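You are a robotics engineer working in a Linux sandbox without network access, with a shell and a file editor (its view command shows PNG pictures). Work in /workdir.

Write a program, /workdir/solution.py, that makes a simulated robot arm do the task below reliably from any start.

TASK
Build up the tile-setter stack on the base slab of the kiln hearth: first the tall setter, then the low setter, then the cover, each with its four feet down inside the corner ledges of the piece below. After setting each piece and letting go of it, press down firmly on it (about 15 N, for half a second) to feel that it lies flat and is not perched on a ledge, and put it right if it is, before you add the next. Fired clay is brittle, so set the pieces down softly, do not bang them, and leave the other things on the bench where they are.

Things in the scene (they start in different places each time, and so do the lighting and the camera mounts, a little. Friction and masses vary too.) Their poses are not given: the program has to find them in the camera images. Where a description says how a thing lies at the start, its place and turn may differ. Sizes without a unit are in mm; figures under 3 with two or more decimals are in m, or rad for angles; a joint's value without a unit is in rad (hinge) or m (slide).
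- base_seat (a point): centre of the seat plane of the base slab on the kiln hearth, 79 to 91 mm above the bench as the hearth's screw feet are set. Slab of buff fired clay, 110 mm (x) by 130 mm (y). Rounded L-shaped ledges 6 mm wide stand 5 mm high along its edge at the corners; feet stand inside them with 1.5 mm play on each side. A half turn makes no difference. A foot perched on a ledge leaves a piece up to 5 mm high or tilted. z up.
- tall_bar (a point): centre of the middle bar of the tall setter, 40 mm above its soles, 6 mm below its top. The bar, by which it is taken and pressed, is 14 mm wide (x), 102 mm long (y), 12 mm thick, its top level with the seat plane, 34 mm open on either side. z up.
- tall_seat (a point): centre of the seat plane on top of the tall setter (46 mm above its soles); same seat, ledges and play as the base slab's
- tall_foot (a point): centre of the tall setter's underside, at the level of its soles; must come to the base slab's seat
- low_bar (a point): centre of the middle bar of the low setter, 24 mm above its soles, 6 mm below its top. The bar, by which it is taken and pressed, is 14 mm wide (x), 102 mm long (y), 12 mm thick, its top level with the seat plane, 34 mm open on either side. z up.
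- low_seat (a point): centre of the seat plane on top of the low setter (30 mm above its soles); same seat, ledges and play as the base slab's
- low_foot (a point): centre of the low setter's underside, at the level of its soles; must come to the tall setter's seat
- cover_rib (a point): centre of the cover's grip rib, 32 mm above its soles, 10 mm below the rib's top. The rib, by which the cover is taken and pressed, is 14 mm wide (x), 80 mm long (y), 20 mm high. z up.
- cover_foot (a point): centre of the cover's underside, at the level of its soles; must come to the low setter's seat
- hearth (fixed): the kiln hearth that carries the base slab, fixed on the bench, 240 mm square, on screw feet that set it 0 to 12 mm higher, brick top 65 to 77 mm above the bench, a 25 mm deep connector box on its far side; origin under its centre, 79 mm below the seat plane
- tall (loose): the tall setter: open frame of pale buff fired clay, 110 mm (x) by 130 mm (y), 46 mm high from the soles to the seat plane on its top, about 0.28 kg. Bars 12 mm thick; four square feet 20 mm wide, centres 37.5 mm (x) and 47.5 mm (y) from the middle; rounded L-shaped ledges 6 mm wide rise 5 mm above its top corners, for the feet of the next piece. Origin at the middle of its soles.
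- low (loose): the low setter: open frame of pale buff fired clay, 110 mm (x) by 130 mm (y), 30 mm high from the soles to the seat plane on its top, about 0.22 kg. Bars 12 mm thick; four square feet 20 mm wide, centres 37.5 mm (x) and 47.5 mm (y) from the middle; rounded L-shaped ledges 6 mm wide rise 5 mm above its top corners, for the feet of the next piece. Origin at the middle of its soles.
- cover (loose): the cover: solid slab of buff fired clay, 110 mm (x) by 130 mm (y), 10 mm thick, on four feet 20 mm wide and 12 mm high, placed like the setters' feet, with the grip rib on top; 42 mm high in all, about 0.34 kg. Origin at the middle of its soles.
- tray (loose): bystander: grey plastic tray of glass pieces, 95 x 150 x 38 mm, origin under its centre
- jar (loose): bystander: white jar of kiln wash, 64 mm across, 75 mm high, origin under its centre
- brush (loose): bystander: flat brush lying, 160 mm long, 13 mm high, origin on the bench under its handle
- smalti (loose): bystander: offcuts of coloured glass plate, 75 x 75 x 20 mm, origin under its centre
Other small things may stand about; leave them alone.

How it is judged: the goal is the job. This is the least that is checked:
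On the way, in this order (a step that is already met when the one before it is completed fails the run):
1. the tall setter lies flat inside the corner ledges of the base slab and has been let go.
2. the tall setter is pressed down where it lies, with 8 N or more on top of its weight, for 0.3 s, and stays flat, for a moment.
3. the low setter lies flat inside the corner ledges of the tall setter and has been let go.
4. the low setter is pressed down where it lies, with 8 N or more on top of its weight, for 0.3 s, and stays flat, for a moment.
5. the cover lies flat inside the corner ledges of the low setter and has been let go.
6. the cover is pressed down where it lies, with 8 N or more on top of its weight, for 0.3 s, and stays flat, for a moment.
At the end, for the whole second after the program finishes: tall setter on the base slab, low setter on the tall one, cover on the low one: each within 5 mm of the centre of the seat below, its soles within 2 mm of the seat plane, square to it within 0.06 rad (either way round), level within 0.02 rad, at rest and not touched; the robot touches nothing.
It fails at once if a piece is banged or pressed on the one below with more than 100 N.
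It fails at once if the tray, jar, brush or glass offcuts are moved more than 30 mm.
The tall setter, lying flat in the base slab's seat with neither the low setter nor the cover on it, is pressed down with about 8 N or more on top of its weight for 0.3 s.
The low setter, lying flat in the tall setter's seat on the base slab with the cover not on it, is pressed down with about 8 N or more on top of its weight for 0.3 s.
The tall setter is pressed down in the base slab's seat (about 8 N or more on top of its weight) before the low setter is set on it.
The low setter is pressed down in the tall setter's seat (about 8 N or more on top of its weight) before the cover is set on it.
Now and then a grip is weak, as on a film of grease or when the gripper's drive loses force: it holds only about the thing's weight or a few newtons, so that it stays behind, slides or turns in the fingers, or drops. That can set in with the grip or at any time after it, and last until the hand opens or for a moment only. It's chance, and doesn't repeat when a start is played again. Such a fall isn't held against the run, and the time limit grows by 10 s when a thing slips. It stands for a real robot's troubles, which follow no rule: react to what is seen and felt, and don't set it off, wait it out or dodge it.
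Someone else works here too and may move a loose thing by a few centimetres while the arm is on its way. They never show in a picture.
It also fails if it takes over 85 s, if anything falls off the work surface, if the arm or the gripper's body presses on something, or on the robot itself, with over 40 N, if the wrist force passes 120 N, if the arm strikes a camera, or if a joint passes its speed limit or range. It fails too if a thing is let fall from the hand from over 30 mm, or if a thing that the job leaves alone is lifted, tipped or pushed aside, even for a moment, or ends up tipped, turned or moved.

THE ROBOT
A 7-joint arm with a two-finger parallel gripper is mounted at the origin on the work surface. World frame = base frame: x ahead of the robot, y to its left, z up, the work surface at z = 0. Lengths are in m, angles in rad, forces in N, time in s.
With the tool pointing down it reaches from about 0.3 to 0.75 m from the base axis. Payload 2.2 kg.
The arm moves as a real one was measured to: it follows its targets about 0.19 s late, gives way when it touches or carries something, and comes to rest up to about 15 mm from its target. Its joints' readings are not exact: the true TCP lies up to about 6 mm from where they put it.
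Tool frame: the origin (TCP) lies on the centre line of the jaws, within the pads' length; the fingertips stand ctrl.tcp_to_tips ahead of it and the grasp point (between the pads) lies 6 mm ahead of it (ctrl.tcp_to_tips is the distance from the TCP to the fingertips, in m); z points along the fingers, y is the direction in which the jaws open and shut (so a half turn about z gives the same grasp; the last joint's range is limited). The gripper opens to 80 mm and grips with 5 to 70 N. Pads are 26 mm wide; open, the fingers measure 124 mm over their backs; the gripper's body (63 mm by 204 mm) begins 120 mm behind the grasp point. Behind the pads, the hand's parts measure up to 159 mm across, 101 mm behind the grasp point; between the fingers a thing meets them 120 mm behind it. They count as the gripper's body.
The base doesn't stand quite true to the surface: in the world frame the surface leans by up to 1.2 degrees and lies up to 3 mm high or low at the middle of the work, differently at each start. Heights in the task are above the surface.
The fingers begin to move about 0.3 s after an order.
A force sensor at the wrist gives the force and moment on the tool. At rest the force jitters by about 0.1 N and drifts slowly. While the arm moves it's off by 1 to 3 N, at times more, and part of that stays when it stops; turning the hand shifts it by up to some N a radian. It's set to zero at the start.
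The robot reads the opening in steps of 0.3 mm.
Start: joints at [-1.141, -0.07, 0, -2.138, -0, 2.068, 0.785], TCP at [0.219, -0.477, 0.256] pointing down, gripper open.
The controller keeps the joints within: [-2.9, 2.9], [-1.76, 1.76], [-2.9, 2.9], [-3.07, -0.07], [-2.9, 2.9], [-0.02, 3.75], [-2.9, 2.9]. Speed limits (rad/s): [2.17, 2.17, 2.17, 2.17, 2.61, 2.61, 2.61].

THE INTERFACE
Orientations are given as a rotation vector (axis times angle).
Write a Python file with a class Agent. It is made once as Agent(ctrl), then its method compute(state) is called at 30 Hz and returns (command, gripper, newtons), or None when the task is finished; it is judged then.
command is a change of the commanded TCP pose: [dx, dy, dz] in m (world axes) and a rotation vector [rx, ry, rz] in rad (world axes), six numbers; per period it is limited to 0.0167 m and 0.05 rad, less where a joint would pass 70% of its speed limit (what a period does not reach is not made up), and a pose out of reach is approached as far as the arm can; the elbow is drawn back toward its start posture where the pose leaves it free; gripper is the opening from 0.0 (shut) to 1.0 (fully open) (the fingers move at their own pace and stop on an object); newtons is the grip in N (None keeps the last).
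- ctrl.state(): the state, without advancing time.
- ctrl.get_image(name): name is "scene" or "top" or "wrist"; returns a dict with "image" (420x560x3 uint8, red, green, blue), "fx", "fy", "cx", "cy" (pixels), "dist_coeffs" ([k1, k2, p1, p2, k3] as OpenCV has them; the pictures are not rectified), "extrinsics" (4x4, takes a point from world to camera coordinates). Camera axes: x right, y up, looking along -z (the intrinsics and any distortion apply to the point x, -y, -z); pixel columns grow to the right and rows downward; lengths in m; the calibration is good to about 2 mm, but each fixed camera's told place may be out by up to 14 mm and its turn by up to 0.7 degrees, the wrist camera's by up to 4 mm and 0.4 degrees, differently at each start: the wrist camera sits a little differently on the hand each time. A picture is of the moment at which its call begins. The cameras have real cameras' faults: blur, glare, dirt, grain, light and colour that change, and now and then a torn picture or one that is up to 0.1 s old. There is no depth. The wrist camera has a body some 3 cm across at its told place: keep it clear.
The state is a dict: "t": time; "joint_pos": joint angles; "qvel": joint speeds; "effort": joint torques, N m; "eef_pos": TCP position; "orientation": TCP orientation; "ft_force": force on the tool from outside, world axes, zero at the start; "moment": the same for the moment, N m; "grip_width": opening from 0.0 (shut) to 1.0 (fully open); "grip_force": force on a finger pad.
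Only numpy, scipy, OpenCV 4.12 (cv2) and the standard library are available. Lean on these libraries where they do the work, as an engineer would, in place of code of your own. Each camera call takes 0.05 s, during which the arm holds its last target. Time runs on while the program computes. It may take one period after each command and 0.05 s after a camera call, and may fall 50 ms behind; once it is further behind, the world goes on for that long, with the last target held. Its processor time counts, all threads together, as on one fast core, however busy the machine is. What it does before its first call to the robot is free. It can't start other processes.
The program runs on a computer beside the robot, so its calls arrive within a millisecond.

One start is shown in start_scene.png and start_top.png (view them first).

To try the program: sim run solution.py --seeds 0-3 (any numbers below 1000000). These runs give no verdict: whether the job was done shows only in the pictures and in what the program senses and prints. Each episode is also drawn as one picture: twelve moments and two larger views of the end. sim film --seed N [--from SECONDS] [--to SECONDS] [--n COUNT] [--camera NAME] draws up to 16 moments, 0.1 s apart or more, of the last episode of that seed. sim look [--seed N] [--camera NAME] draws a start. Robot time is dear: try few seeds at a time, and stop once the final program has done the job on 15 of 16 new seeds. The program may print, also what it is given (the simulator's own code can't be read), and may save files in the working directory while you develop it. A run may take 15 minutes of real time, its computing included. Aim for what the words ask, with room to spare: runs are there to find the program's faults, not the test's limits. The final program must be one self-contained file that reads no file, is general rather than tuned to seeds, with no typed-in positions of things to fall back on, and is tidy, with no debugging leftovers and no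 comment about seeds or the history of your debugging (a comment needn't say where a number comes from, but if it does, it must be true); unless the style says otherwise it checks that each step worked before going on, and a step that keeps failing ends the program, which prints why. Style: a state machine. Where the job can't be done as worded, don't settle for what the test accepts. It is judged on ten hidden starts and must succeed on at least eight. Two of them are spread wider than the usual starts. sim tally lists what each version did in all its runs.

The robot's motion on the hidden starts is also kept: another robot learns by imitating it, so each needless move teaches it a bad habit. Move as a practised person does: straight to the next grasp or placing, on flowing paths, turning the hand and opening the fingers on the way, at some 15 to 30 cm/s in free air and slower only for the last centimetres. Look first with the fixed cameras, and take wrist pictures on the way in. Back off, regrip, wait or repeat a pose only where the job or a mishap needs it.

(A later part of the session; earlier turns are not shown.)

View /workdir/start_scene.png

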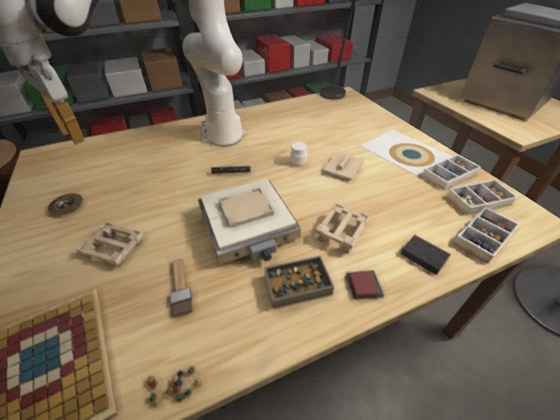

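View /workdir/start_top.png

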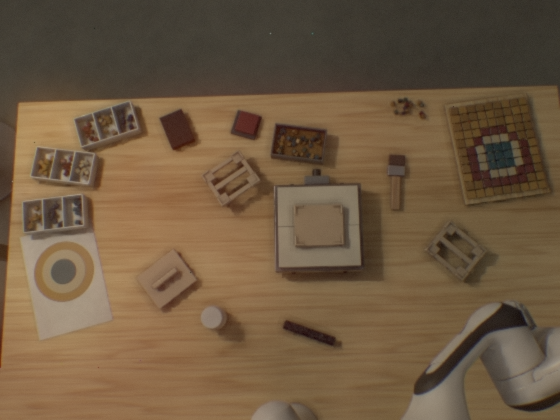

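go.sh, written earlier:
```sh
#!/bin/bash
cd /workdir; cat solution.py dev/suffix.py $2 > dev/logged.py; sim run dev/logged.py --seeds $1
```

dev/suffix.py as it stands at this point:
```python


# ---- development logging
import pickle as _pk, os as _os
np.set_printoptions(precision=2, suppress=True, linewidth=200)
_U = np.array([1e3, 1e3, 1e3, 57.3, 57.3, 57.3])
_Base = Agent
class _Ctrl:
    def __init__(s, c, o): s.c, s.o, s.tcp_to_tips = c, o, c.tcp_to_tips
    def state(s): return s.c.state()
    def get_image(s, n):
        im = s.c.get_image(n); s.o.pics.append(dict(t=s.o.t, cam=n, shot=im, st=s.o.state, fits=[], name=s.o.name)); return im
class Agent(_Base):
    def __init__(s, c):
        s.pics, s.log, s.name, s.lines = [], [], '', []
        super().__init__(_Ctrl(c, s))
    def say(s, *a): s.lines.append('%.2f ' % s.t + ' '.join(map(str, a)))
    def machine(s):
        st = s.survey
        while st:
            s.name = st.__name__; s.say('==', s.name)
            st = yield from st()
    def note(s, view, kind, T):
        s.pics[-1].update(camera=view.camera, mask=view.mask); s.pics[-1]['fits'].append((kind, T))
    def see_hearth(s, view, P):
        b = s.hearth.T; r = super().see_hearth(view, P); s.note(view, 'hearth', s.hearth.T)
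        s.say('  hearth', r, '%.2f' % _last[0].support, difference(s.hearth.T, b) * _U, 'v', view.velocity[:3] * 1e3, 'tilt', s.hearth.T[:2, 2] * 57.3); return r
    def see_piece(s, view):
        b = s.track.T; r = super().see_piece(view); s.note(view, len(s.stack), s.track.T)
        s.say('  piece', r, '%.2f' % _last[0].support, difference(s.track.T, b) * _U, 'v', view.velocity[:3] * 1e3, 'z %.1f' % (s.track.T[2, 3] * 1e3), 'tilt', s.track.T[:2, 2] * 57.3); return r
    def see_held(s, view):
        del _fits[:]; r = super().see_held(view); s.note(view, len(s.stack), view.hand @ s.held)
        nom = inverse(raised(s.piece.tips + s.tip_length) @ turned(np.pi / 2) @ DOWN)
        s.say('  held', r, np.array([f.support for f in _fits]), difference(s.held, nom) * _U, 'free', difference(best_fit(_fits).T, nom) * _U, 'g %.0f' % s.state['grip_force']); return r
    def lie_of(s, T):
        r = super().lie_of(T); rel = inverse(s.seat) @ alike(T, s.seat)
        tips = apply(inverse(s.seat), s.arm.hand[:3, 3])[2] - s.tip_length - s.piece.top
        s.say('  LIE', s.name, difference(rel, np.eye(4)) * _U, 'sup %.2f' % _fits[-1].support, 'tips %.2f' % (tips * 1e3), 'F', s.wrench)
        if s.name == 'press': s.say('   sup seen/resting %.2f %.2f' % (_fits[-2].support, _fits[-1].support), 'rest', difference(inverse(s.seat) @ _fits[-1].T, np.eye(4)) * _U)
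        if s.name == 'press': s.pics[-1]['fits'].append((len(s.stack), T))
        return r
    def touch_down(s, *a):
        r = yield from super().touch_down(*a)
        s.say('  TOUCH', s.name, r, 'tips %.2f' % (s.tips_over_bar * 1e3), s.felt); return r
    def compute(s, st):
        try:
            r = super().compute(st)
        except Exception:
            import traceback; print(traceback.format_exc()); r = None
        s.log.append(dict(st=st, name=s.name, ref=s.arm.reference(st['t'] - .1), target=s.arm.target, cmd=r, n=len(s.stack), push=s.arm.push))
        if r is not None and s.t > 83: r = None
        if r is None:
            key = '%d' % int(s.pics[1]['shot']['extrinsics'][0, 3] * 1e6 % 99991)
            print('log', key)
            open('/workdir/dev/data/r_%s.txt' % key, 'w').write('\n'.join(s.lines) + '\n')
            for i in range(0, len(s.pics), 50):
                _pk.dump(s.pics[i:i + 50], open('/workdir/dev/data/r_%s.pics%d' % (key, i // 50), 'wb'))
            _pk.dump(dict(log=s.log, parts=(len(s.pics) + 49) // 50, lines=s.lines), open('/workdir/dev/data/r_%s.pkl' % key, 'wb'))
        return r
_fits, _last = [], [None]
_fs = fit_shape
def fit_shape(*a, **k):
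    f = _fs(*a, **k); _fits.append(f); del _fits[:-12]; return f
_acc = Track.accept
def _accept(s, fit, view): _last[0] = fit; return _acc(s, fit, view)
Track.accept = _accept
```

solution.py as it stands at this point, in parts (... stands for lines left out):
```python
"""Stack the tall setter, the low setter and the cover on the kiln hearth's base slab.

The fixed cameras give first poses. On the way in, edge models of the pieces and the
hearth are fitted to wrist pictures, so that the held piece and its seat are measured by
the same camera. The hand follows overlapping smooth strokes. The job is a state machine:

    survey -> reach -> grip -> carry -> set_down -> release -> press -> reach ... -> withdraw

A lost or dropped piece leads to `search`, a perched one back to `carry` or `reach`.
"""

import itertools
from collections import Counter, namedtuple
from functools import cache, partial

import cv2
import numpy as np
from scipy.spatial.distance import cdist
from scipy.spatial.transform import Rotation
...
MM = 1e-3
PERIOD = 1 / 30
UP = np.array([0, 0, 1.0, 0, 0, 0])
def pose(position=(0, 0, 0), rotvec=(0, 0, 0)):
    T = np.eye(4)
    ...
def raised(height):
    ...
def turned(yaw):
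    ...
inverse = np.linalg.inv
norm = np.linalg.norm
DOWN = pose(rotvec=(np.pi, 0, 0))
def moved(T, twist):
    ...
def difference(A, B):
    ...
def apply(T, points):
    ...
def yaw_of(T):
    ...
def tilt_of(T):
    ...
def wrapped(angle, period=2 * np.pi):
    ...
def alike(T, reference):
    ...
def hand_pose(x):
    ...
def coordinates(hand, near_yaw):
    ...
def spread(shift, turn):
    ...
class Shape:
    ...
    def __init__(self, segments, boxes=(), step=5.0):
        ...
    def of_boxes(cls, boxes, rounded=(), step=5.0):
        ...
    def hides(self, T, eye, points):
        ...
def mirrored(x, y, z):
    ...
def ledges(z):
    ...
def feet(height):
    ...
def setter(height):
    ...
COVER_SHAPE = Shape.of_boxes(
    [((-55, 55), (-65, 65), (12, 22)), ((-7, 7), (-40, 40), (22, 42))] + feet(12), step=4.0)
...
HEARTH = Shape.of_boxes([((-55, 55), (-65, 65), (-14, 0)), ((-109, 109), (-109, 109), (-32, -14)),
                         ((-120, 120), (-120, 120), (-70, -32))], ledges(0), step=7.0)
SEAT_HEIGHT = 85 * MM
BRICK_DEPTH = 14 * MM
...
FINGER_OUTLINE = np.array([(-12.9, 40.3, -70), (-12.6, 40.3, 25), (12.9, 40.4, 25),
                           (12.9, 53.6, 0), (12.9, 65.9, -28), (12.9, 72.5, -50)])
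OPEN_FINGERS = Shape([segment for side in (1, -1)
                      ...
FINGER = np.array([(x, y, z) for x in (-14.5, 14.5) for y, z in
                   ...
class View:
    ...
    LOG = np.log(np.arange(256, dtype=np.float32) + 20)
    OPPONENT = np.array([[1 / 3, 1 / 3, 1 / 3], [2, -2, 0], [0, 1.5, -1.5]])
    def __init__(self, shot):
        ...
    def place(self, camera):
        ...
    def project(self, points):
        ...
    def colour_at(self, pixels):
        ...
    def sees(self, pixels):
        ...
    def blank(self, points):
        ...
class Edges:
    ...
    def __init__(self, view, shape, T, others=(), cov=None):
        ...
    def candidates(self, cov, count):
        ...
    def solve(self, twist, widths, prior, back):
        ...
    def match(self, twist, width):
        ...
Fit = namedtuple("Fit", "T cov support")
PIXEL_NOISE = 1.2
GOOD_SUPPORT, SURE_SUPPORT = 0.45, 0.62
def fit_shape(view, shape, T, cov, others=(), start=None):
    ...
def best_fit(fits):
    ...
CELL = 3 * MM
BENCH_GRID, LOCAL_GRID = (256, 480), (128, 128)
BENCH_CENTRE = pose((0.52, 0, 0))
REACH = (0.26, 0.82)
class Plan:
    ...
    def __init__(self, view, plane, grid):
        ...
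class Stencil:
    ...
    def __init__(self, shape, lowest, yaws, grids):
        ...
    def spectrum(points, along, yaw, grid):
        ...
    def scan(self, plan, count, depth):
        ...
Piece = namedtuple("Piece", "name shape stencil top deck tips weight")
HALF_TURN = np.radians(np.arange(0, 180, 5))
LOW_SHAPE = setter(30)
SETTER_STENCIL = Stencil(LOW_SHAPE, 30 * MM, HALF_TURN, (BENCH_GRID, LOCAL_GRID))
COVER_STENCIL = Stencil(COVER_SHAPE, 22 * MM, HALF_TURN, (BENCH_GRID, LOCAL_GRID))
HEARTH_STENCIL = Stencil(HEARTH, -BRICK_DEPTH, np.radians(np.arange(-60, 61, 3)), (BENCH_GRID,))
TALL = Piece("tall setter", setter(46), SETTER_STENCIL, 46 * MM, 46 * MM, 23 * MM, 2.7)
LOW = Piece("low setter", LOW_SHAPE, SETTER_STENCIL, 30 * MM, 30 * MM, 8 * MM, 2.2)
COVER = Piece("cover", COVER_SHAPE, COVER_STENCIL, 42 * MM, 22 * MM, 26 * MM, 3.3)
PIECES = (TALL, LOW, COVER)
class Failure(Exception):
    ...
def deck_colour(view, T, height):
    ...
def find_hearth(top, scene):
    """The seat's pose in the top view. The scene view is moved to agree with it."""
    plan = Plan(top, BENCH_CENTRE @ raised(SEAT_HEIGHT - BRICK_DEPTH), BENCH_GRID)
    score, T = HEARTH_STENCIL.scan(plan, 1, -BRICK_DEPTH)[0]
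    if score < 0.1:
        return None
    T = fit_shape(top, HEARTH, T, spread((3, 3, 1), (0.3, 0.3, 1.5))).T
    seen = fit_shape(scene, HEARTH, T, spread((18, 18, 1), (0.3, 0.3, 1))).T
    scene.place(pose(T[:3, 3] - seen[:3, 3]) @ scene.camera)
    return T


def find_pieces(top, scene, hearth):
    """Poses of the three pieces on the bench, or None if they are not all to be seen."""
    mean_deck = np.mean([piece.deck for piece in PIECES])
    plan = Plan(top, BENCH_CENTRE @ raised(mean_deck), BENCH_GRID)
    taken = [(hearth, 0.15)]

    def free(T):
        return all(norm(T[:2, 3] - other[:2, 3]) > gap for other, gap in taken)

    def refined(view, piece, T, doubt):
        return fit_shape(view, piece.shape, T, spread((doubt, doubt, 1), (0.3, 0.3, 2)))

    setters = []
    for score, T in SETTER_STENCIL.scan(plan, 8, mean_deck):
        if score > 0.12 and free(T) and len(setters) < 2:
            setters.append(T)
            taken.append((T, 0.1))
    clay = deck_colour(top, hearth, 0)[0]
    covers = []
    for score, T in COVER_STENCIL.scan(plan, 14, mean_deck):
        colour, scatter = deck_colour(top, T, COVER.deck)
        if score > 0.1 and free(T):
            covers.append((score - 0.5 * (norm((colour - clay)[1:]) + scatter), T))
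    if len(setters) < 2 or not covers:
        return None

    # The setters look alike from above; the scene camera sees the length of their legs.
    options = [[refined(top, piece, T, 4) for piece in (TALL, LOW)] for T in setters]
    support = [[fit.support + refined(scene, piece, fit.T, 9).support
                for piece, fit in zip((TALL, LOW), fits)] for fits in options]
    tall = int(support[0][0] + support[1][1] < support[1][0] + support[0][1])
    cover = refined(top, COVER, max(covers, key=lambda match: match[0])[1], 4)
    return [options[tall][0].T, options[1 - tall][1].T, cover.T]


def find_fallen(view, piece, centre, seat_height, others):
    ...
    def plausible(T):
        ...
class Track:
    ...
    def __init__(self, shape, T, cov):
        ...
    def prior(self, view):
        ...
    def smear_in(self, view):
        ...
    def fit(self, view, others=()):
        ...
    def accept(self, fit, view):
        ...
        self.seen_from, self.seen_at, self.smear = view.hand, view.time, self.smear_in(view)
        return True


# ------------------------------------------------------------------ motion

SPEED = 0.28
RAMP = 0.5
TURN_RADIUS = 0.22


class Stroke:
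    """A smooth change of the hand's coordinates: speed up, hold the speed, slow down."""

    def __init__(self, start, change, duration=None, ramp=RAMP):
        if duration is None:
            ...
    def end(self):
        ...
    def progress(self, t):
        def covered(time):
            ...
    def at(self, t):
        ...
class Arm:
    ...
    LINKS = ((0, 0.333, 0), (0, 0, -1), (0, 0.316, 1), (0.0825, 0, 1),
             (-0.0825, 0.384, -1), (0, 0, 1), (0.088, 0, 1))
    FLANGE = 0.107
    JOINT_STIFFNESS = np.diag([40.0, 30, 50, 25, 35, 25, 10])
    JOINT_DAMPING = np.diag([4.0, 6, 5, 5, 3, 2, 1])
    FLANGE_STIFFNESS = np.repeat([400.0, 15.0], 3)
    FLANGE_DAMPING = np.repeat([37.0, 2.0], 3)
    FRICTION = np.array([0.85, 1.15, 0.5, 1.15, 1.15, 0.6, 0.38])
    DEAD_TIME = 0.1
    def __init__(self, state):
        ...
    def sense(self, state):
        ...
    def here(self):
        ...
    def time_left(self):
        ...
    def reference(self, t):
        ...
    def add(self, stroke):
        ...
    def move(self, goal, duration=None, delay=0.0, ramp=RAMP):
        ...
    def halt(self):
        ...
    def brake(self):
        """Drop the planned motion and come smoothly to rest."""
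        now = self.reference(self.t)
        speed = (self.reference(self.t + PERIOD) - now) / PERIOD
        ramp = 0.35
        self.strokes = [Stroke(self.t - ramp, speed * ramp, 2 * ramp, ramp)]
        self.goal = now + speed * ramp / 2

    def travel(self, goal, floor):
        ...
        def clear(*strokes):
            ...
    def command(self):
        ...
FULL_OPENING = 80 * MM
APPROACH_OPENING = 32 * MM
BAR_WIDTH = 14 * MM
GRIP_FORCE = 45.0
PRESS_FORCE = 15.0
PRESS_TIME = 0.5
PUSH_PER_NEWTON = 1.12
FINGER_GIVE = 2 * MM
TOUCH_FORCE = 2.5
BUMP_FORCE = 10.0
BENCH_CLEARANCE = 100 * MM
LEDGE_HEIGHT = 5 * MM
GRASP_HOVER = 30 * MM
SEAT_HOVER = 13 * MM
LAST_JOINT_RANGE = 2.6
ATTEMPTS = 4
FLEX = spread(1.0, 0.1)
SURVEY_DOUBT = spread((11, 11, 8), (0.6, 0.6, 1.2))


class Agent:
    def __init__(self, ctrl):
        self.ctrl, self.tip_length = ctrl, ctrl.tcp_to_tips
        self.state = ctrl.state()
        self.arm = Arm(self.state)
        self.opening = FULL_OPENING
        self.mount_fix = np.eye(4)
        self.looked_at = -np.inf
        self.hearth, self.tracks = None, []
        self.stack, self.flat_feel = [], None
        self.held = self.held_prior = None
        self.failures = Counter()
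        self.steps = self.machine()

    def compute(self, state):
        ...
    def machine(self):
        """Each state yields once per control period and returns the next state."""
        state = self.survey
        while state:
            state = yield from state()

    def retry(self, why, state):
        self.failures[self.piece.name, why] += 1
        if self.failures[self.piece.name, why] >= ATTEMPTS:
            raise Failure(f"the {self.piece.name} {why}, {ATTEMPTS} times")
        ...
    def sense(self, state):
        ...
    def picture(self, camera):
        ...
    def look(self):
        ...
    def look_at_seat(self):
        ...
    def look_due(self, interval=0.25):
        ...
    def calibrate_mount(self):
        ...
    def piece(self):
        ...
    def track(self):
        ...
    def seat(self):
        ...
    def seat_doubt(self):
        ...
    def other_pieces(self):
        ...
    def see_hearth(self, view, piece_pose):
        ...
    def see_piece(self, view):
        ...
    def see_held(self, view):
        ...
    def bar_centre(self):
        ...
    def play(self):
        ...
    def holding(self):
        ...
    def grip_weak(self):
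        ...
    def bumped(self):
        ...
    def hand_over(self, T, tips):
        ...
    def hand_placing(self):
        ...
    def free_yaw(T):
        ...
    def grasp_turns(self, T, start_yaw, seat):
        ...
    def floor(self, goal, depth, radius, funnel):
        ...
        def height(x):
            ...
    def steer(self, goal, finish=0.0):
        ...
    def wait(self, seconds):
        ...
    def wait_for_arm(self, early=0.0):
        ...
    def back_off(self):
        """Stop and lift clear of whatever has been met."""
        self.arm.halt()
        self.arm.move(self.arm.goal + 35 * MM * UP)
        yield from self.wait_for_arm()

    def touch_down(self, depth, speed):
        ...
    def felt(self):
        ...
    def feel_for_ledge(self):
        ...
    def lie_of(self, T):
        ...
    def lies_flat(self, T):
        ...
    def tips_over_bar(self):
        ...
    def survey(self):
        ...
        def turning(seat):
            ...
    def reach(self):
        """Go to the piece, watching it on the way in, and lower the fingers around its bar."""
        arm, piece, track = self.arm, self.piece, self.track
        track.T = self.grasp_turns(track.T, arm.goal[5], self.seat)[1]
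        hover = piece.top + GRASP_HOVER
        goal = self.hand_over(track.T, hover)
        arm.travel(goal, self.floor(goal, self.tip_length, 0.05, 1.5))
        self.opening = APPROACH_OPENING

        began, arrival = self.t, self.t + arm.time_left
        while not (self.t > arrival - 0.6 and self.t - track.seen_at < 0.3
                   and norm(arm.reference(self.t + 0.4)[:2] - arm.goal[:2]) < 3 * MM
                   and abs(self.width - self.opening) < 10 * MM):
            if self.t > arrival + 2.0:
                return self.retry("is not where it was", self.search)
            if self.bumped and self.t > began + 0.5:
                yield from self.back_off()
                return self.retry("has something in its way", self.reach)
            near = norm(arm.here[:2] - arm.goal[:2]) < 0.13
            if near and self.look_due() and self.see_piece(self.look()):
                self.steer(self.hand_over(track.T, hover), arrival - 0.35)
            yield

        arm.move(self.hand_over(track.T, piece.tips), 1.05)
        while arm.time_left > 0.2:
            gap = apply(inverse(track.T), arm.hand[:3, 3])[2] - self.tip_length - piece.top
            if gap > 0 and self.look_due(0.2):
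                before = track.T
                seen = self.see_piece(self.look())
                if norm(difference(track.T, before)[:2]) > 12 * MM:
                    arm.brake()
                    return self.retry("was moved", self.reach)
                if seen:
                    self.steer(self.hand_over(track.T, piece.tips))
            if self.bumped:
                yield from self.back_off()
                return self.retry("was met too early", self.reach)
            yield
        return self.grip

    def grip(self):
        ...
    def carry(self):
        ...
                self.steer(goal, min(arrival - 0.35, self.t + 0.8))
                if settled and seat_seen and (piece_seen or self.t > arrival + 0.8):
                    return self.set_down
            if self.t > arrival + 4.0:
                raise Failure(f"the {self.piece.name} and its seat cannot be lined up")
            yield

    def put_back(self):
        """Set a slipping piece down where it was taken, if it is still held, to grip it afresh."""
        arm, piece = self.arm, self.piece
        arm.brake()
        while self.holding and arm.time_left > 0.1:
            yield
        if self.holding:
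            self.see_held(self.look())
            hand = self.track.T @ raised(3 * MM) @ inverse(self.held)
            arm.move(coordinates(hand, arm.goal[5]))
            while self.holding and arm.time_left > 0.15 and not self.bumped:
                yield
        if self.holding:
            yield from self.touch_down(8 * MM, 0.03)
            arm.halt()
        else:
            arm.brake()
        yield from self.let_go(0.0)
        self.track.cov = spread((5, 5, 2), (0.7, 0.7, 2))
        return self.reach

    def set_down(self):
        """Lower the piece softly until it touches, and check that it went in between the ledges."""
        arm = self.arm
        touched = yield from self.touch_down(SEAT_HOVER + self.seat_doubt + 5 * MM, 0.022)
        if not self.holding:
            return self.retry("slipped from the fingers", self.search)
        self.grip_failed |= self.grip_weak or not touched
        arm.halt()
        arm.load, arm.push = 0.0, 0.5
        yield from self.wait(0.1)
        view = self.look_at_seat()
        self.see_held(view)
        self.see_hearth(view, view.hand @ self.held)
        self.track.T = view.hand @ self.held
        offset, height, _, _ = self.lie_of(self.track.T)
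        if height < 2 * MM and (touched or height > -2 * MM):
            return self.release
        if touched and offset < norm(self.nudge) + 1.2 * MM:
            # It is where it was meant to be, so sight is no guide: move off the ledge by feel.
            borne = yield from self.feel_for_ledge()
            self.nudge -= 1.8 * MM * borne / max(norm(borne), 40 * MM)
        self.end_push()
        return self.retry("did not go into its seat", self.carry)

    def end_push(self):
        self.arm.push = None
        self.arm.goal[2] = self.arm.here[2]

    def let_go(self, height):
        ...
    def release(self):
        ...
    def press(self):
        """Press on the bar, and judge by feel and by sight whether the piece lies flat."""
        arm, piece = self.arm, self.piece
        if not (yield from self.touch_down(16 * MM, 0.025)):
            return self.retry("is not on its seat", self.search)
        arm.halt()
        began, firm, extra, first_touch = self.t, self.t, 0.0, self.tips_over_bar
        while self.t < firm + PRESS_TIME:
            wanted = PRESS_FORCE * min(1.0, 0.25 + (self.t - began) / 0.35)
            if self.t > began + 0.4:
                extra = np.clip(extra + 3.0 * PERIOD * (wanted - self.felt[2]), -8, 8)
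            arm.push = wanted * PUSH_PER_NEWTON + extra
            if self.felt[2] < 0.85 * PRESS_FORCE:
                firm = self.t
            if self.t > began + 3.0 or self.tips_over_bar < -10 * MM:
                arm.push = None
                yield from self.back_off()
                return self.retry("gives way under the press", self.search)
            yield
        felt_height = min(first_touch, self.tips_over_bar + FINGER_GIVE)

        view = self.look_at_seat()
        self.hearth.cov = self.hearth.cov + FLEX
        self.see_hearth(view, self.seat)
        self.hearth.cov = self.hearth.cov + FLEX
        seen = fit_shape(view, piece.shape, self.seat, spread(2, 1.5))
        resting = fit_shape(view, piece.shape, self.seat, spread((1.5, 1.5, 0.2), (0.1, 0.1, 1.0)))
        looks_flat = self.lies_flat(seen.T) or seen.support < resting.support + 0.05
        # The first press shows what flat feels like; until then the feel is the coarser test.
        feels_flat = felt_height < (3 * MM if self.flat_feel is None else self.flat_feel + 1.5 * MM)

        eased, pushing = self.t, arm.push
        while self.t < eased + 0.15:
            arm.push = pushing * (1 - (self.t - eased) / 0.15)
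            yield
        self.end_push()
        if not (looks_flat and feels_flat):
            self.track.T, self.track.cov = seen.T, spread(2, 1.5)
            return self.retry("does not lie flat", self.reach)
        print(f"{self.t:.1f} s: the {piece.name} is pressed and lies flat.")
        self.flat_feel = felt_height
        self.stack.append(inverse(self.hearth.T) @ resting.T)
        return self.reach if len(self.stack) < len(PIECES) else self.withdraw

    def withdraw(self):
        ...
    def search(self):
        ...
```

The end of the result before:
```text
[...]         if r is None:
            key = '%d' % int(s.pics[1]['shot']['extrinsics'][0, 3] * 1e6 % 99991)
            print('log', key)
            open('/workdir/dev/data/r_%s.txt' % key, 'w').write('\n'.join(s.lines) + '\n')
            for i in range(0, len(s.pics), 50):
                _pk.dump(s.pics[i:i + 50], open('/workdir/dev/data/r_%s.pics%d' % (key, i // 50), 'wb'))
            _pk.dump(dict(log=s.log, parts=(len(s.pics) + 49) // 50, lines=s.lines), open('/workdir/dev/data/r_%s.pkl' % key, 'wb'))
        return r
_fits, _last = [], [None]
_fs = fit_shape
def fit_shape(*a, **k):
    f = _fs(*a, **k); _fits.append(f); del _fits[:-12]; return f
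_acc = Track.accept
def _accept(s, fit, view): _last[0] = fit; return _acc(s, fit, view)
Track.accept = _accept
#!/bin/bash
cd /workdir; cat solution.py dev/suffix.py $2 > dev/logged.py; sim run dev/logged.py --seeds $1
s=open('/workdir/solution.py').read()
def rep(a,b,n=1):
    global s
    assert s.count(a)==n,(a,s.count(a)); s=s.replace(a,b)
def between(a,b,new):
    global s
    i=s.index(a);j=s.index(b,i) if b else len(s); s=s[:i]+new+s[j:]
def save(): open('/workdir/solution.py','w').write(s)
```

```bash
cd /workdir && cp solution.py dev/v4.py && cat > dev/e5.py <<'EOF'
exec(open('/workdir/dev/ed.py').read())
rep('''    survey -> reach -> grip -> carry -> set_down -> release -> press -> reach ... -> withdraw

A lost or dropped piece leads to `search`, a perched one back to `carry` or `reach`.
''','''    survey -> reach -> descend -> grip -> carry -> set_down -> release -> press -> ... -> withdraw

A slipping piece leads to `put_back`, a lost one to `search`, a perched one back to `carry`
or `reach`.
''')
rep('''        ramp = 0.35
        self.strokes''','''        ramp = max(0.12, norm(speed[:3]) / BRAKING)
        self.strokes''')
rep('''RAMP = 0.5
''','''RAMP = 0.5
BRAKING = 0.9
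''')
rep('SEAT_HOVER = 13 * MM','SEAT_HOVER = 11 * MM\nTOUCH_SPEED = 0.017')
rep('''        self.stack, self.flat_feel = [], None
        self.held = self.held_prior = None
''','''        self.stack, self.felt_seat = [], None
        self.held = self.held_prior = None
        self.held_support, self.nudge, self.grip_failed = 0.0, np.zeros(2), False
        self.untouched = np.zeros(6)
''')
rep('''            return None
        except Failure as failure:
            print(f"Stopped at {self.t:.1f} s: {failure}.")
            return None
''','''            return None
''')
rep('''        state = self.survey
        while state:
            state = yield from state()
''','''        state = self.survey
        try:
            while state:
                state = yield from state()
        except Failure as failure:
            print(f"Stopped at {self.t:.1f} s: {failure}.")
            yield from self.back_off()
''')
rep('''        self.arm.halt()
        self.arm.move(self.arm.goal + 35 * MM * UP)''','''        self.arm.halt()
        self.arm.push = None
        self.arm.move(self.arm.goal + 35 * MM * UP)''')
rep('''                arm.push = None
                yield from self.back_off()''','''                yield from self.back_off()''')
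rep('''"""Go to the piece, watching it on the way in, and lower the fingers around its bar."""''','''"""Go to just above the piece, watching it on the way in."""''')
rep('''            yield

        arm.move(self.hand_over(track.T, piece.tips), 1.05)
''','''            yield
        return self.descend

    def descend(self):
        """Lower the open fingers around the bar."""
        arm, piece, track = self.arm, self.piece, self.track
        goal = self.hand_over(track.T, piece.tips)
        arm.move(goal, np.clip(norm((goal - arm.goal)[:3]) / 0.045, 0.5, 1.05))
''')
between('    def put_back(self):','    def set_down(self):','''    def put_back(self):
        """Set a slipping piece down where it was taken, if it is still held, to grip it afresh."""
        arm, piece, track = self.arm, self.piece, self.track
        arm.brake()
        while self.holding and arm.time_left > 0.1:
            yield
        if self.holding:
            self.see_held(self.look())
            arm.move(coordinates(track.T @ raised(2 * MM) @ inverse(self.held), arm.goal[5]))
            while self.holding and arm.time_left and not self.bumped:
                yield
            arm.halt()
        yield from self.let_go(0.0)
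        track.cov = spread((5, 5, 2), (0.7, 0.7, 2))
        seen = self.see_piece(self.look())
        astray = self.hand_over(track.T, piece.tips) - arm.here
        astride = seen and norm(astray[:2]) < 5 * MM and abs(astray[5]) < 0.15
        return self.descend if astride else self.reach

''')
rep('self.seat_doubt + 5 * MM, 0.022)','self.seat_doubt + 5 * MM, TOUCH_SPEED)')
rep('''        felt_height = min(first_touch, self.tips_over_bar + FINGER_GIVE)
''','''        height = min(first_touch, self.tips_over_bar + FINGER_GIVE)
        contact = apply(self.seat, np.array([0, 0, piece.top + height]))
        if self.felt_seat is None:
            feels_flat = height < 3 * MM
        else:
            # The bar pressed before is level with this seat, and was felt more exactly than it is seen.
            feels_flat = contact[2] - self.felt_seat < piece.top + 1.5 * MM
''')
rep('''        # The first press shows what flat feels like; until then the feel is the coarser test.
        feels_flat = felt_height < (3 * MM if self.flat_feel is None else self.flat_feel + 1.5 * MM)
''','')
rep("self.flat_feel = felt_height","self.felt_seat = contact[2]")
save()
s=open('/workdir/dev/suffix.py').read()
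s=s.replace('''        st = s.survey
        while st:
            s.name = st.__name__; s.say('==', s.name)
            st = yield from st()
''','''        st = s.survey
        try:
            while st:
                s.name = st.__name__; s.say('==', s.name, 'felt_seat', s.felt_seat)
                st = yield from st()
        except Failure as f:
            print('Stopped', s.t, f); yield from s.back_off()
''')
open('/workdir/dev/suffix.py','w').write(s)
EOF
python3 dev/e5.py && dev/go.sh 4,8,9,10
```

```text
seed 4: ran (30.65 s, 0.55 s of it while the program computed)
  peaks (forces smoothed over 0.04 s; joint_speed as a share of its limit): {'wrist_N': 16.68, 'joint_speed': 0.41}
  printed:
    10.4 s: the tall setter is pressed and lies flat.
    19.1 s: the low setter is pressed and lies flat.
    28.6 s: the cover is pressed and lies flat.
    log 67677
seed 8: ran (33.64 s, 0.33 s of it while the program computed)
  peaks (forces smoothed over 0.04 s; joint_speed as a share of its limit): {'wrist_N': 15.52, 'joint_speed': 0.55}; upsets: ['tall was moved 16 mm at 3.8 s']
  printed:
    12.5 s: the tall setter is pressed and lies flat.
    21.4 s: the low setter is pressed and lies flat.
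    31.6 s: the cover is pressed and lies flat.
    log 60033
seed 9: ran (35.34 s, 0.44 s of it while the program computed)
  peaks (forces smoothed over 0.04 s; joint_speed as a share of its limit): {'wrist_N': 14.76, 'joint_speed': 0.4}; upsets: ['tall was moved 22 mm at 1.4 s']
  printed:
    3.5 s: the tall setter is slipping; trying again.
    12.4 s: the tall setter is pressed and lies flat.
    21.6 s: the low setter is pressed and lies flat.
    24.6 s: the cover is slipping; trying again.
    33.3 s: the cover is pressed and lies flat.
    log 21851
seed 10: ran (33.63 s, 0.37 s of it while the program computed)
  peaks (forces smoothed over 0.04 s; joint_speed as a share of its limit): {'wrist_N': 15.61, 'joint_speed': 0.57}
  printed:
    11.9 s: the tall setter is pressed and lies flat.
    21.8 s: the low setter is pressed and lies flat.
    31.6 s: the cover is pressed and lies flat.
    log 73644
seed 4 drawn, picture: /workdir/pics/film_36_4.png
seed 8 drawn, picture: /workdir/pics/film_36_8.png
seed 9 drawn, picture: /workdir/pics/film_36_9.png
seed 10 drawn, picture: /workdir/pics/film_36_10.png
4 run
```

View /workdir/pics/film_36_9.png

```bash
cd /workdir/dev && cat data/r_21851.txt | cut -c1-190; for k in 67677 60033 73644; do echo; echo $k; grep -E "LIE|TOUCH|sup seen|== (reach|withdraw)" data/r_$k.txt | cut -c1-170; done
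```

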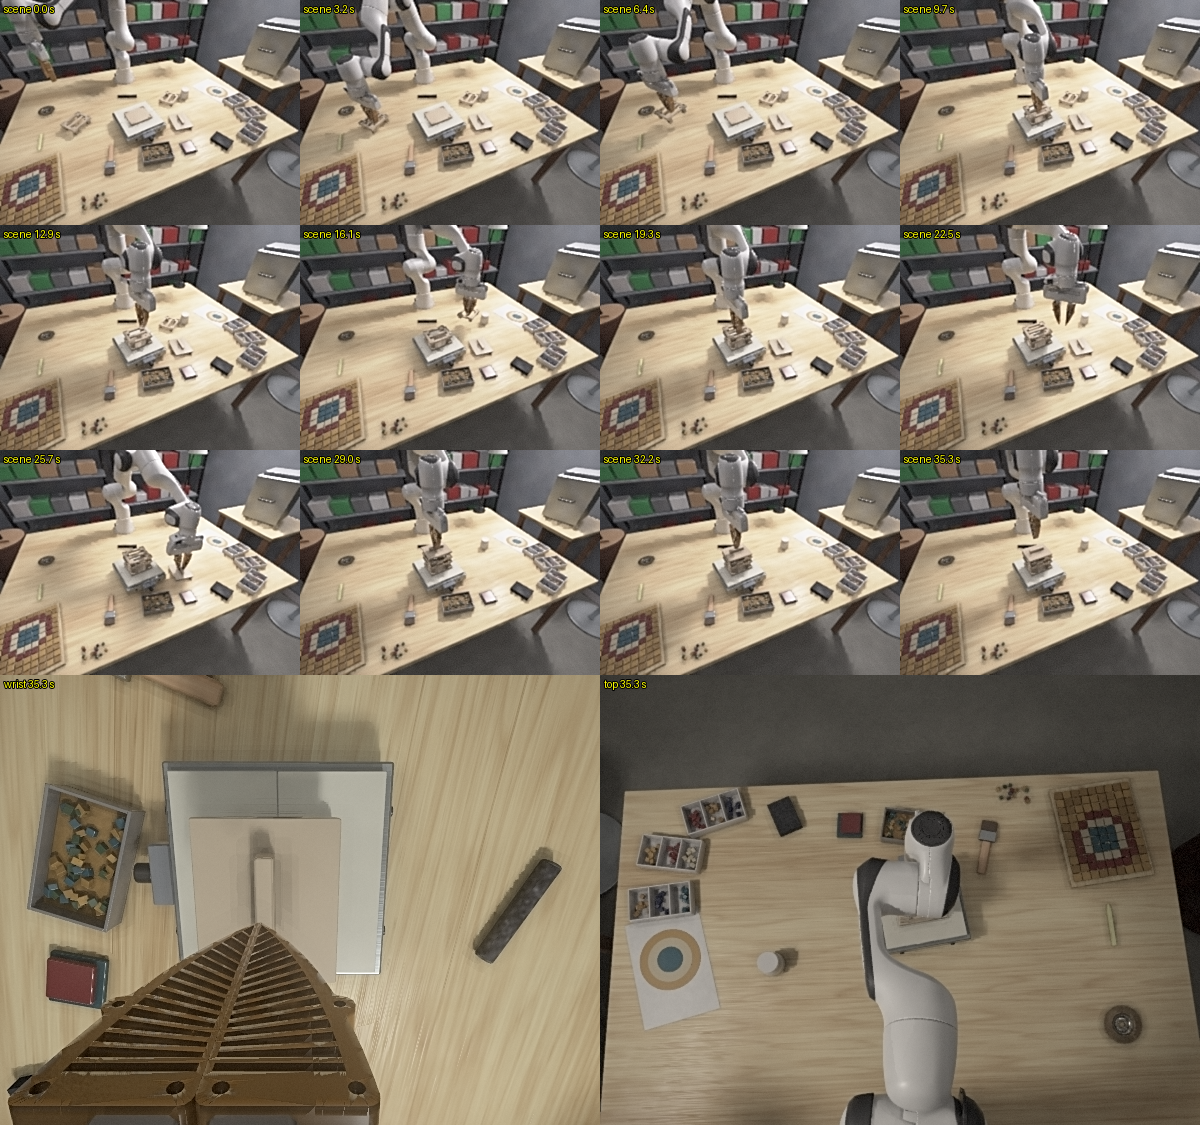

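```text
0.00 == survey felt_seat None
0.57 == reach felt_seat None
1.38   piece True 0.62 [-12.89  -6.24   5.26  -0.14   0.01   0.93] v [ 253.45   96.33 -145.59] z 5.3 tilt [0.   0.14]
1.67   piece True 0.58 [-18.95 -11.39   0.53  -0.04   0.56   0.13] v [ 244.14   77.42 -147.47] z 5.8 tilt [0.57 0.18]
1.73 == descend felt_seat None
1.88   piece True 0.64 [-0.29 -0.74  1.05 -0.32  0.24  0.01] v [  56.47    2.49 -130.27] z 6.8 tilt [0.81 0.5 ]
2.10   piece True 0.64 [ 0.36 -0.12  0.67 -0.1   0.07  0.02] v [-52.35 -41.51 -72.5 ] z 7.5 tilt [0.88 0.6 ]
2.32   piece True 0.62 [ 0.03  0.11  0.02 -0.04  0.05  0.02] v [-21.98 -16.71 -74.23] z 7.5 tilt [0.93 0.64]
2.72 == grip felt_seat None
3.35 == carry felt_seat None
3.55 == put_back felt_seat None
3.73   held True [0.46 0.44 0.56 0.62 0.54 0.32] [-0.22 -0.18  6.83 -0.19  0.88 -0.13] free [-0.22 -0.18  6.83 -0.19  0.88 -0.13] g 20
4.71   piece True 0.64 [-0.16 -0.31  0.35 -0.24  0.16  0.09] v [ 0.77 -3.64  5.14] z 7.9 tilt [1.09 0.89]
4.71 == descend felt_seat None
5.14 == grip felt_seat None
5.74 == carry felt_seat None
6.22   held True [0.65] [ 1.27 -0.22 -0.65 -0.03  0.18  0.05] free [ 1.19 -0.44 -0.49 -0.05  0.21  0.1 ] g 45
6.74   held True [0.71] [ 1.32 -0.18 -0.84  0.    0.19  0.02] free [ 1.37 -0.15 -1.04  0.03  0.2  -0.01] g 45
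7.26   held True [0.66] [ 1.29 -0.12 -0.78  0.04  0.16 -0.02] free [ 1.25 -0.06 -0.71  0.08  0.13 -0.05] g 45
7.58   held True [0.65] [ 1.22 -0.1  -0.85  0.05  0.16 -0.02] free [ 1.16 -0.07 -0.93  0.06  0.15 -0.03] g 45
7.58   hearth False 0.64 [-7.05 -5.06  0.    0.    0.    0.  ] v [153.03 289.24   4.88] tilt [-0.06  0.07]
7.83   held True [0.65] [ 1.27 -0.06 -0.96  0.09  0.18 -0.02] free [ 1.31 -0.01 -1.07  0.12  0.21 -0.02] g 45
7.83   hearth True 0.67 [-5.22 -1.96  4.59 -0.15  0.34  0.71] v [ 34.08 137.17 -46.23] tilt [0.28 0.22]
8.07   held True [0.69] [ 1.24 -0.03 -0.99  0.13  0.18  0.  ] free [ 1.21 -0.01 -1.02  0.17  0.17  0.03] g 45
8.07   hearth True 0.75 [ 0.36  0.45 -0.15 -0.22  0.08 -0.05] v [ -9.32  -5.44 -50.94] tilt [0.37 0.44]
8.32   held True [0.67] [ 1.21  0.01 -1.03  0.13  0.16  0.03] free [ 1.19  0.05 -1.07  0.12  0.15  0.06] g 45
8.32   hearth True 0.78 [ 0.04  0.03 -0.85 -0.11  0.17 -0.02] v [-11.95  -4.88 -45.22] tilt [0.53 0.55]
8.32 == set_down felt_seat None
9.22   TOUCH set_down True tips -23.59 [-0.7   0.16  4.89  0.11  0.31 -0.01]
9.38   held True [0.7] [ 1.21  0.06 -1.01  0.1   0.17  0.04] free [ 1.2   0.12 -1.    0.07  0.18  0.04] g 45
9.38   hearth True 0.79 [ 0.14  0.2   0.1  -0.05  0.08 -0.01] v [-0.64  0.34 -0.51] tilt [0.61 0.6 ]
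9.38   LIE set_down [-0.48  0.34  0.35  0.04  0.14 -0.04] sup 0.79 tips -23.68 F [-0.48  0.27  0.09  0.09  0.04 -0.01]
9.38 == release felt_seat None
10.71 == press felt_seat None
11.31   TOUCH press True tips -0.94 [-0.82 -0.03  3.39  0.06  0.22 -0.01]
12.19   hearth True 0.75 [-0.48  0.2   0.23  0.04 -0.01 -0.04] v [0.59 2.58 0.37] tilt [0.6  0.56]
12.19   LIE press [-0.81  0.61 -0.33 -0.07  0.43 -0.03] sup 0.65 tips -3.27 F [ 1.35 -0.64 14.35 -0.08 -0.41  0.  ]
12.19    sup seen/resting 0.65 0.65 rest [-0.56  0.7  -0.01 -0.    0.   -0.03]
12.36 == reach felt_seat 0.1343081523203299
13.54   piece True 0.72 [-14.08  -6.52   0.29  -0.02  -0.01   0.18] v [-129.24  237.87 -121.16] z 0.2 tilt [-0.01  0.03]
13.78 == descend felt_seat 0.1343081523203299
13.82   piece True 0.59 [ 0.55 -0.16  1.51 -0.17  0.11 -0.05] v [-136.39  248.26 -147.06] z 1.8 tilt [0.1  0.21]
14.04   piece True 0.64 [ 0.21  0.79  0.48 -0.09 -0.04 -0.01] v [ -66.33   52.12 -114.69] z 2.2 tilt [0.06 0.3 ]
14.26   piece True 0.67 [ 0.21 -0.45  1.19  0.02 -0.03  0.02] v [  7.22  15.06 -94.65] z 3.4 tilt [0.03 0.28]
14.47   piece True 0.63 [ 0.11  0.29 -0.35 -0.07  0.13  0.  ] v [  5.6   -1.33 -97.51] z 3.1 tilt [0.16 0.35]
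14.74 == grip felt_seat 0.1343081523203299
15.41 == carry felt_seat 0.1343081523203299
15.89   held True [0.64] [ 0.42 -0.02 -0.33  0.    0.03 -0.01] free [ 0.4  -0.04  0.23  0.    0.03 -0.02] g 45
16.41   held True [0.72] [ 0.23 -0.09 -0.02 -0.04  0.01  0.03] free [ 0.05 -0.16  0.29 -0.09 -0.    0.06] g 45
16.93   held True [0.64] [ 0.05 -0.02  0.04 -0.01 -0.03 -0.  ] free [-0.14  0.04  0.1   0.03 -0.08 -0.03] g 45
17.18   held True [0.64] [-0.03  0.03  0.04  0.02 -0.05 -0.04] free [-0.1   0.08  0.04  0.05 -0.07 -0.09] g 45
17.18   hearth True 0.66 [ 0.95 -0.28  0.6   0.01  0.05  0.08] v [ 113.13 -212.12  -15.47] tilt [0.65 0.55]
17.43   held True [0.62] [-0.01  0.12 -0.1  -0.01  0.01 -0.04] free [ 0.02  0.21 -0.25 -0.04  0.08 -0.03] g 45
17.43   hearth True 0.74 [-0.37  0.28 -0.13 -0.02 -0.01 -0.02] v [ 21.72 -24.81 -61.73] tilt [0.65 0.57]
17.43 == set_down felt_seat 0.1343081523203299
18.39   TOUCH set_down True tips -22.68 [-0.47 -0.05  2.91 -0.03  0.2  -0.01]
18.54   held True [0.68] [-0.01  0.13 -0.2   0.    0.04 -0.03] free [-0.02  0.15 -0.3   0.01  0.07 -0.02] g 45
18.54   hearth True 0.76 [ 0.03  0.03 -0.   -0.02 -0.01 -0.01] v [0.53 0.17 0.54] tilt [0.64 0.59]
18.54   LIE set_down [-0.52  0.59 -0.45  0.08  0.07 -0.06] sup 0.76 tips -22.67 F [-0.28 -0.12 -0.17  0.02  0.    0.  ]
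18.54 == release felt_seat 0.1343081523203299
19.88 == press felt_seat 0.1343081523203299
20.51   TOUCH press True tips -1.70 [-0.91 -0.4   4.03  0.06  0.33 -0.  ]
21.39   hearth True 0.75 [-0.76 -0.01 -0.5  -0.   -0.   -0.  ] v [-0.26  1.37  0.03] tilt [0.64 0.6 ]
21.39   LIE press [-1.19  0.55 -0.31 -0.18  0.19  0.  ] sup 0.66 tips -3.15 F [ 1.09 -0.61 14.58 -0.08 -0.38 -0.01]
21.39    sup seen/resting 0.67 0.66 rest [-1.09  0.7  -0.02 -0.   -0.   -0.02]
21.56 == reach felt_seat 0.16429894010253723
22.54   piece True 0.52 [-13.41  -6.5   -0.59   0.04   0.12   0.49] v [ 78.84 241.9  -58.28] z -0.8 tilt [ 0.19 -0.02]
22.82   piece True 0.70 [ 0.56  0.59 -0.73 -0.08  0.08  0.35] v [  83.38  181.36 -155.61] z -1.5 tilt [0.27 0.07]
22.86 == descend felt_seat 0.16429894010253723
23.04   piece True 0.70 [ 0.19  6.65 -8.28 -0.02 -0.18  2.48] v [  17.74  159.48 -235.95] z -9.8 tilt [0.09 0.1 ]
23.26   piece True 0.67 [ 0.85 -6.43  9.45 -0.12  0.05 -2.6 ] v [  10.46   24.95 -152.99] z -0.3 tilt [0.14 0.21]
23.48   piece True 0.68 [-0.23  0.2  -0.09 -0.14  0.06  0.15] v [   0.36   30.49 -107.19] z -0.4 tilt [0.2  0.35]
23.81 == grip felt_seat 0.16429894010253723
24.44 == carry felt_seat 0.16429894010253723
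24.57 == put_back felt_seat 0.16429894010253723
24.76   held True [0.76 0.43 0.58 0.77 0.64 0.44] [-0.75  0.13  0.39 -0.01 -0.04  0.  ] free [-0.74  0.22  1.43 -0.01  0.43  0.01] g 19
25.71   piece True 0.74 [ 0.16 -0.02  0.07 -0.08  0.02 -0.03] v [-2.56  3.15 -1.19] z -0.3 tilt [0.21 0.43]
25.71 == descend felt_seat 0.16429894010253723
26.14 == grip felt_seat 0.16429894010253723
26.71 == carry felt_seat 0.16429894010253723
27.19   held True [0.66] [ 0.75  0.03  0.64  0.01  0.14 -0.05] free [ 0.78  0.07  0.84  0.02  0.17 -0.1 ] g 45
27.71   held True [0.72] [ 0.67  0.07  0.37 -0.01  0.13  0.05] free [ 0.6   0.11  0.1  -0.04  0.12  0.15] g 45
28.23   held True [0.66] [ 0.68  0.15  0.58 -0.08  0.15 -0.05] free [ 0.7   0.22  0.79 -0.15  0.18 -0.16] g 45
28.48   held True [0.64] [ 0.74  0.18  0.8  -0.04  0.16 -0.16] free [ 0.8   0.21  1.02 -0.01  0.17 -0.27] g 45
28.48   hearth True 0.69 [ 0.81 -0.73  0.56  0.   -0.01 -0.14] v [ -61.43 -159.51  -10.9 ] tilt [0.63 0.59]
28.73   held True [0.71] [ 0.61  0.23  0.52 -0.01  0.17 -0.11] free [ 0.48  0.29  0.25  0.03  0.17 -0.05] g 45
28.73   hearth True 0.73 [-0.17  0.38  0.02  0.03  0.06  0.07] v [-19.5  -71.11 -52.8 ] tilt [0.69 0.57]
28.98   held True [0.75] [ 0.49  0.21  0.22  0.05  0.13 -0.06] free [ 0.37  0.19 -0.08  0.1   0.09 -0.  ] g 45
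28.98   hearth True 0.76 [-0.04 -0.03 -0.14 -0.02  0.01  0.01] v [  7.24  10.29 -12.76] tilt [0.7  0.59]
28.98 == set_down felt_seat 0.16429894010253723
30.14   TOUCH set_down True tips -17.20 [-0.3  -0.13  2.88 -0.02  0.19 -0.  ]
30.29   held True [0.76] [ 0.44  0.17 -0.04  0.08  0.13 -0.01] free [ 0.38  0.13 -0.3   0.12  0.13  0.04] g 45
30.29   hearth True 0.77 [-0.02  0.06 -0.13 -0.02  0.    0.02] v [0.37 0.2  0.32] tilt [0.7  0.61]
30.29   LIE set_down [-0.76  0.08 -1.05 -0.01  0.19 -0.2 ] sup 0.77 tips -17.09 F [-0.6  -0.09  0.43 -0.    0.13  0.01]
30.29 == release felt_seat 0.16429894010253723
31.62 == press felt_seat 0.16429894010253723
32.26   TOUCH press True tips -1.51 [-1.37  0.25  4.29  0.08  0.37  0.  ]
33.11   hearth True 0.76 [-0.72 -0.12 -0.51 -0.02  0.01  0.01] v [-0.07 -1.57 -0.68] tilt [0.71 0.63]
33.11   LIE press [-1.38 -0.84 -0.73 -0.05  1.06 -0.28] sup 0.67 tips -2.90 F [ 0.48 -0.49 14.53 -0.05 -0.23  0.  ]
33.11    sup seen/resting 0.70 0.67 rest [-1.19 -0.89 -0.02 -0.01 -0.01 -0.28]
33.27 == withdraw felt_seat 0.20625325460555768

67677
0.73 == reach felt_seat None
7.30   TOUCH set_down True tips -25.16 [0.24 0.11 2.89 0.05 0.22 0.02]
7.45   LIE set_down [ 0.45 -0.76 -0.43 -0.14 -0.03  0.04] sup 0.82 tips -25.16 F [ 0.9   0.19  1.43 -0.08  0.16  0.05]
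9.35   TOUCH press True tips -0.87 [-2.04  0.42  6.84  0.09  0.57 -0.01]
10.20   LIE press [ 1.06  0.57 -1.4   0.47 -0.19  0.06] sup 0.66 tips -2.59 F [ 1.03  0.32 16.69 -0.15 -0.01  0.01]
10.20    sup seen/resting 0.70 0.66 rest [ 0.97  0.26 -0.07 -0.   -0.   -0.11]
10.37 == reach felt_seat 0.1424630903596155
16.03   TOUCH set_down True tips -22.51 [-0.93  0.27  4.44  0.21  0.35  0.01]
16.22   LIE set_down [ 0.39 -0.3   0.39 -0.08 -0.05 -0.05] sup 0.75 tips -22.49 F [ 0.44  0.14  0.29 -0.02  0.16  0.02]
18.12   TOUCH press True tips -0.60 [-1.5   0.2   7.17  0.09  0.71 -0.01]
18.97   LIE press [ 0.27 -0.33 -0.27 -0.02 -0.45  0.03] sup 0.69 tips -0.85 F [ 0.58 -0.14 15.85 -0.22  0.13  0.01]
18.97    sup seen/resting 0.70 0.69 rest [ 0.13 -0.28 -0.02 -0.   -0.01  0.03]
19.13 == reach felt_seat 0.17248863555323618
25.55   TOUCH set_down True tips -17.84 [-0.45 -0.37  3.13  0.1   0.32  0.01]
25.73   LIE set_down [ 0.39 -0.76 -0.58 -0.1  -0.01 -0.06] sup 0.72 tips -17.88 F [ 0.08  0.19  0.4  -0.02  0.33  0.04]
27.57   TOUCH press True tips -0.02 [-0.94 -0.18  3.6   0.03  0.2   0.  ]
28.42   LIE press [ 0.28 -0.25  0.03 -0.18  0.1  -0.06] sup 0.77 tips -0.46 F [ 0.4  -0.1  15.77 -0.23  0.17  0.  ]
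28.42    sup seen/resting 0.78 0.77 rest [ 0.31 -0.2  -0.   -0.    0.   -0.07]
28.58 == withdraw felt_seat 0.21476875225802572

60033
0.51 == reach felt_seat None
9.44   TOUCH set_down True tips -23.62 [-1.37  0.34  4.16 -0.02  0.29  0.  ]
9.59   LIE set_down [-0.28  0.57  0.08  0.13 -0.01 -0.02] sup 0.79 tips -23.81 F [-0.14  0.74 -0.63 -0.05  0.03 -0.  ]
11.49   TOUCH press True tips -0.77 [-1.96 -0.15  7.71  0.02  0.76  0.01]
12.34   LIE press [-1.12  0.69 -0.11  0.18  0.09 -0.01] sup 0.66 tips -1.01 F [ 0.59 -0.   15.56 -0.   -0.23  0.  ]
12.34    sup seen/resting 0.68 0.66 rest [-0.94  0.56  0.03  0.   -0.    0.14]
12.51 == reach felt_seat 0.13118052181384146
18.27   TOUCH set_down True tips -22.14 [-0.15  0.07  2.73 -0.08  0.26 -0.01]
18.43   LIE set_down [-0.13  0.29 -0.35  0.02  0.01 -0.08] sup 0.76 tips -22.19 F [-0.33  0.28  1.13 -0.03  0.28 -0.01]
20.36   TOUCH press True tips -1.55 [-1.88 -0.4   6.98  0.03  0.7   0.01]
21.24   LIE press [-0.83  0.27 -0.76 -0.06 -0.12 -0.11] sup 0.65 tips -1.86 F [ 0.03  0.18 15.51  0.   -0.05 -0.  ]
21.24    sup seen/resting 0.67 0.65 rest [-0.66  0.41 -0.05 -0.   -0.01 -0.1 ]
21.41 == reach felt_seat 0.16126376224915684
28.44   TOUCH set_down True tips -16.86 [-2.63  0.46  9.12 -0.01  0.84 -0.01]
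28.62   LIE set_down [-1.1  -0.52 -1.25  0.    0.07 -0.26] sup 0.80 tips -17.21 F [-0.09  0.1  -0.55  0.01  0.   -0.  ]
30.52   TOUCH press True tips -1.51 [-1.07  0.13  3.69 -0.01  0.41  0.  ]
31.41   LIE press [-1.24 -0.45 -1.57  0.2   0.04 -0.28] sup 0.54 tips -3.23 F [ 0.6  -0.07 14.72 -0.05 -0.16  0.  ]
31.41    sup seen/resting 0.67 0.54 rest [-0.71 -0.26 -0.05 -0.   -0.01  0.05]
31.57 == withdraw felt_seat 0.20295421880754935

73644
0.55 == reach felt_seat None
8.85   TOUCH set_down True tips -25.87 [-1.31  0.18  3.52  0.01  0.19 -0.01]
9.00   LIE set_down [ 1.03 -0.46 -1.42 -0.05 -0.16  0.  ] sup 0.82 tips -25.70 F [ 0.08 -0.25 -1.27 -0.17 -0.07 -0.01]
10.90   TOUCH press True tips -1.11 [-1.46  0.37  5.17  0.04  0.34 -0.01]
11.75   LIE press [ 1.71  0.07 -1.74  0.21 -0.47 -0.24] sup 0.64 tips -1.87 F [ 0.49 -0.34 15.65 -0.17 -0.08  0.  ]
11.75    sup seen/resting 0.70 0.64 rest [ 1.89  0.05 -0.05 -0.01 -0.02 -0.03]
11.92 == reach felt_seat 0.13692839009614366
18.70   TOUCH set_down True tips -23.77 [-1.27  0.21  3.34  0.04  0.27 -0.01]
18.85   LIE set_down [ 0.9   0.25 -1.16  0.12 -0.19  0.05] sup 0.80 tips -24.13 F [-1.65  0.01  2.55 -0.15  0.41 -0.01]
20.75   TOUCH press True tips -0.91 [-1.57  0.07  5.84  0.05  0.58 -0.01]
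21.60   LIE press [ 0.69 -0.27 -1.19 -0.29 -0.31  0.04] sup 0.66 tips -0.95 F [ 0.27 -0.41 15.57 -0.11  0.07 -0.  ]
21.60    sup seen/resting 0.74 0.66 rest [ 0.76  0.04 -0.09 -0.01 -0.01  0.02]
21.77 == reach felt_seat 0.16684660383860114
28.53   TOUCH set_down True tips -17.52 [-0.34  0.03  3.14 -0.02  0.14 -0.  ]
28.72   LIE set_down [ 0.7  -0.98 -1.47 -0.13 -0.15  0.22] sup 0.83 tips -17.53 F [-0.31  0.1  -0.1  -0.07  0.14  0.01]
30.55   TOUCH press True tips 0.00 [-0.64  0.53  3.58  0.11  0.25 -0.  ]
31.40   LIE press [ 0.72 -0.8  -1.8  -0.07  0.05  0.26] sup 0.57 tips -0.53 F [ 0.07 -0.1  15.5  -0.09  0.1   0.  ]
31.40    sup seen/resting 0.69 0.57 rest [ 0.69 -0.45 -0.06  0.   -0.   -0.36]
31.57 == withdraw felt_seat 0.2090477365569044
```

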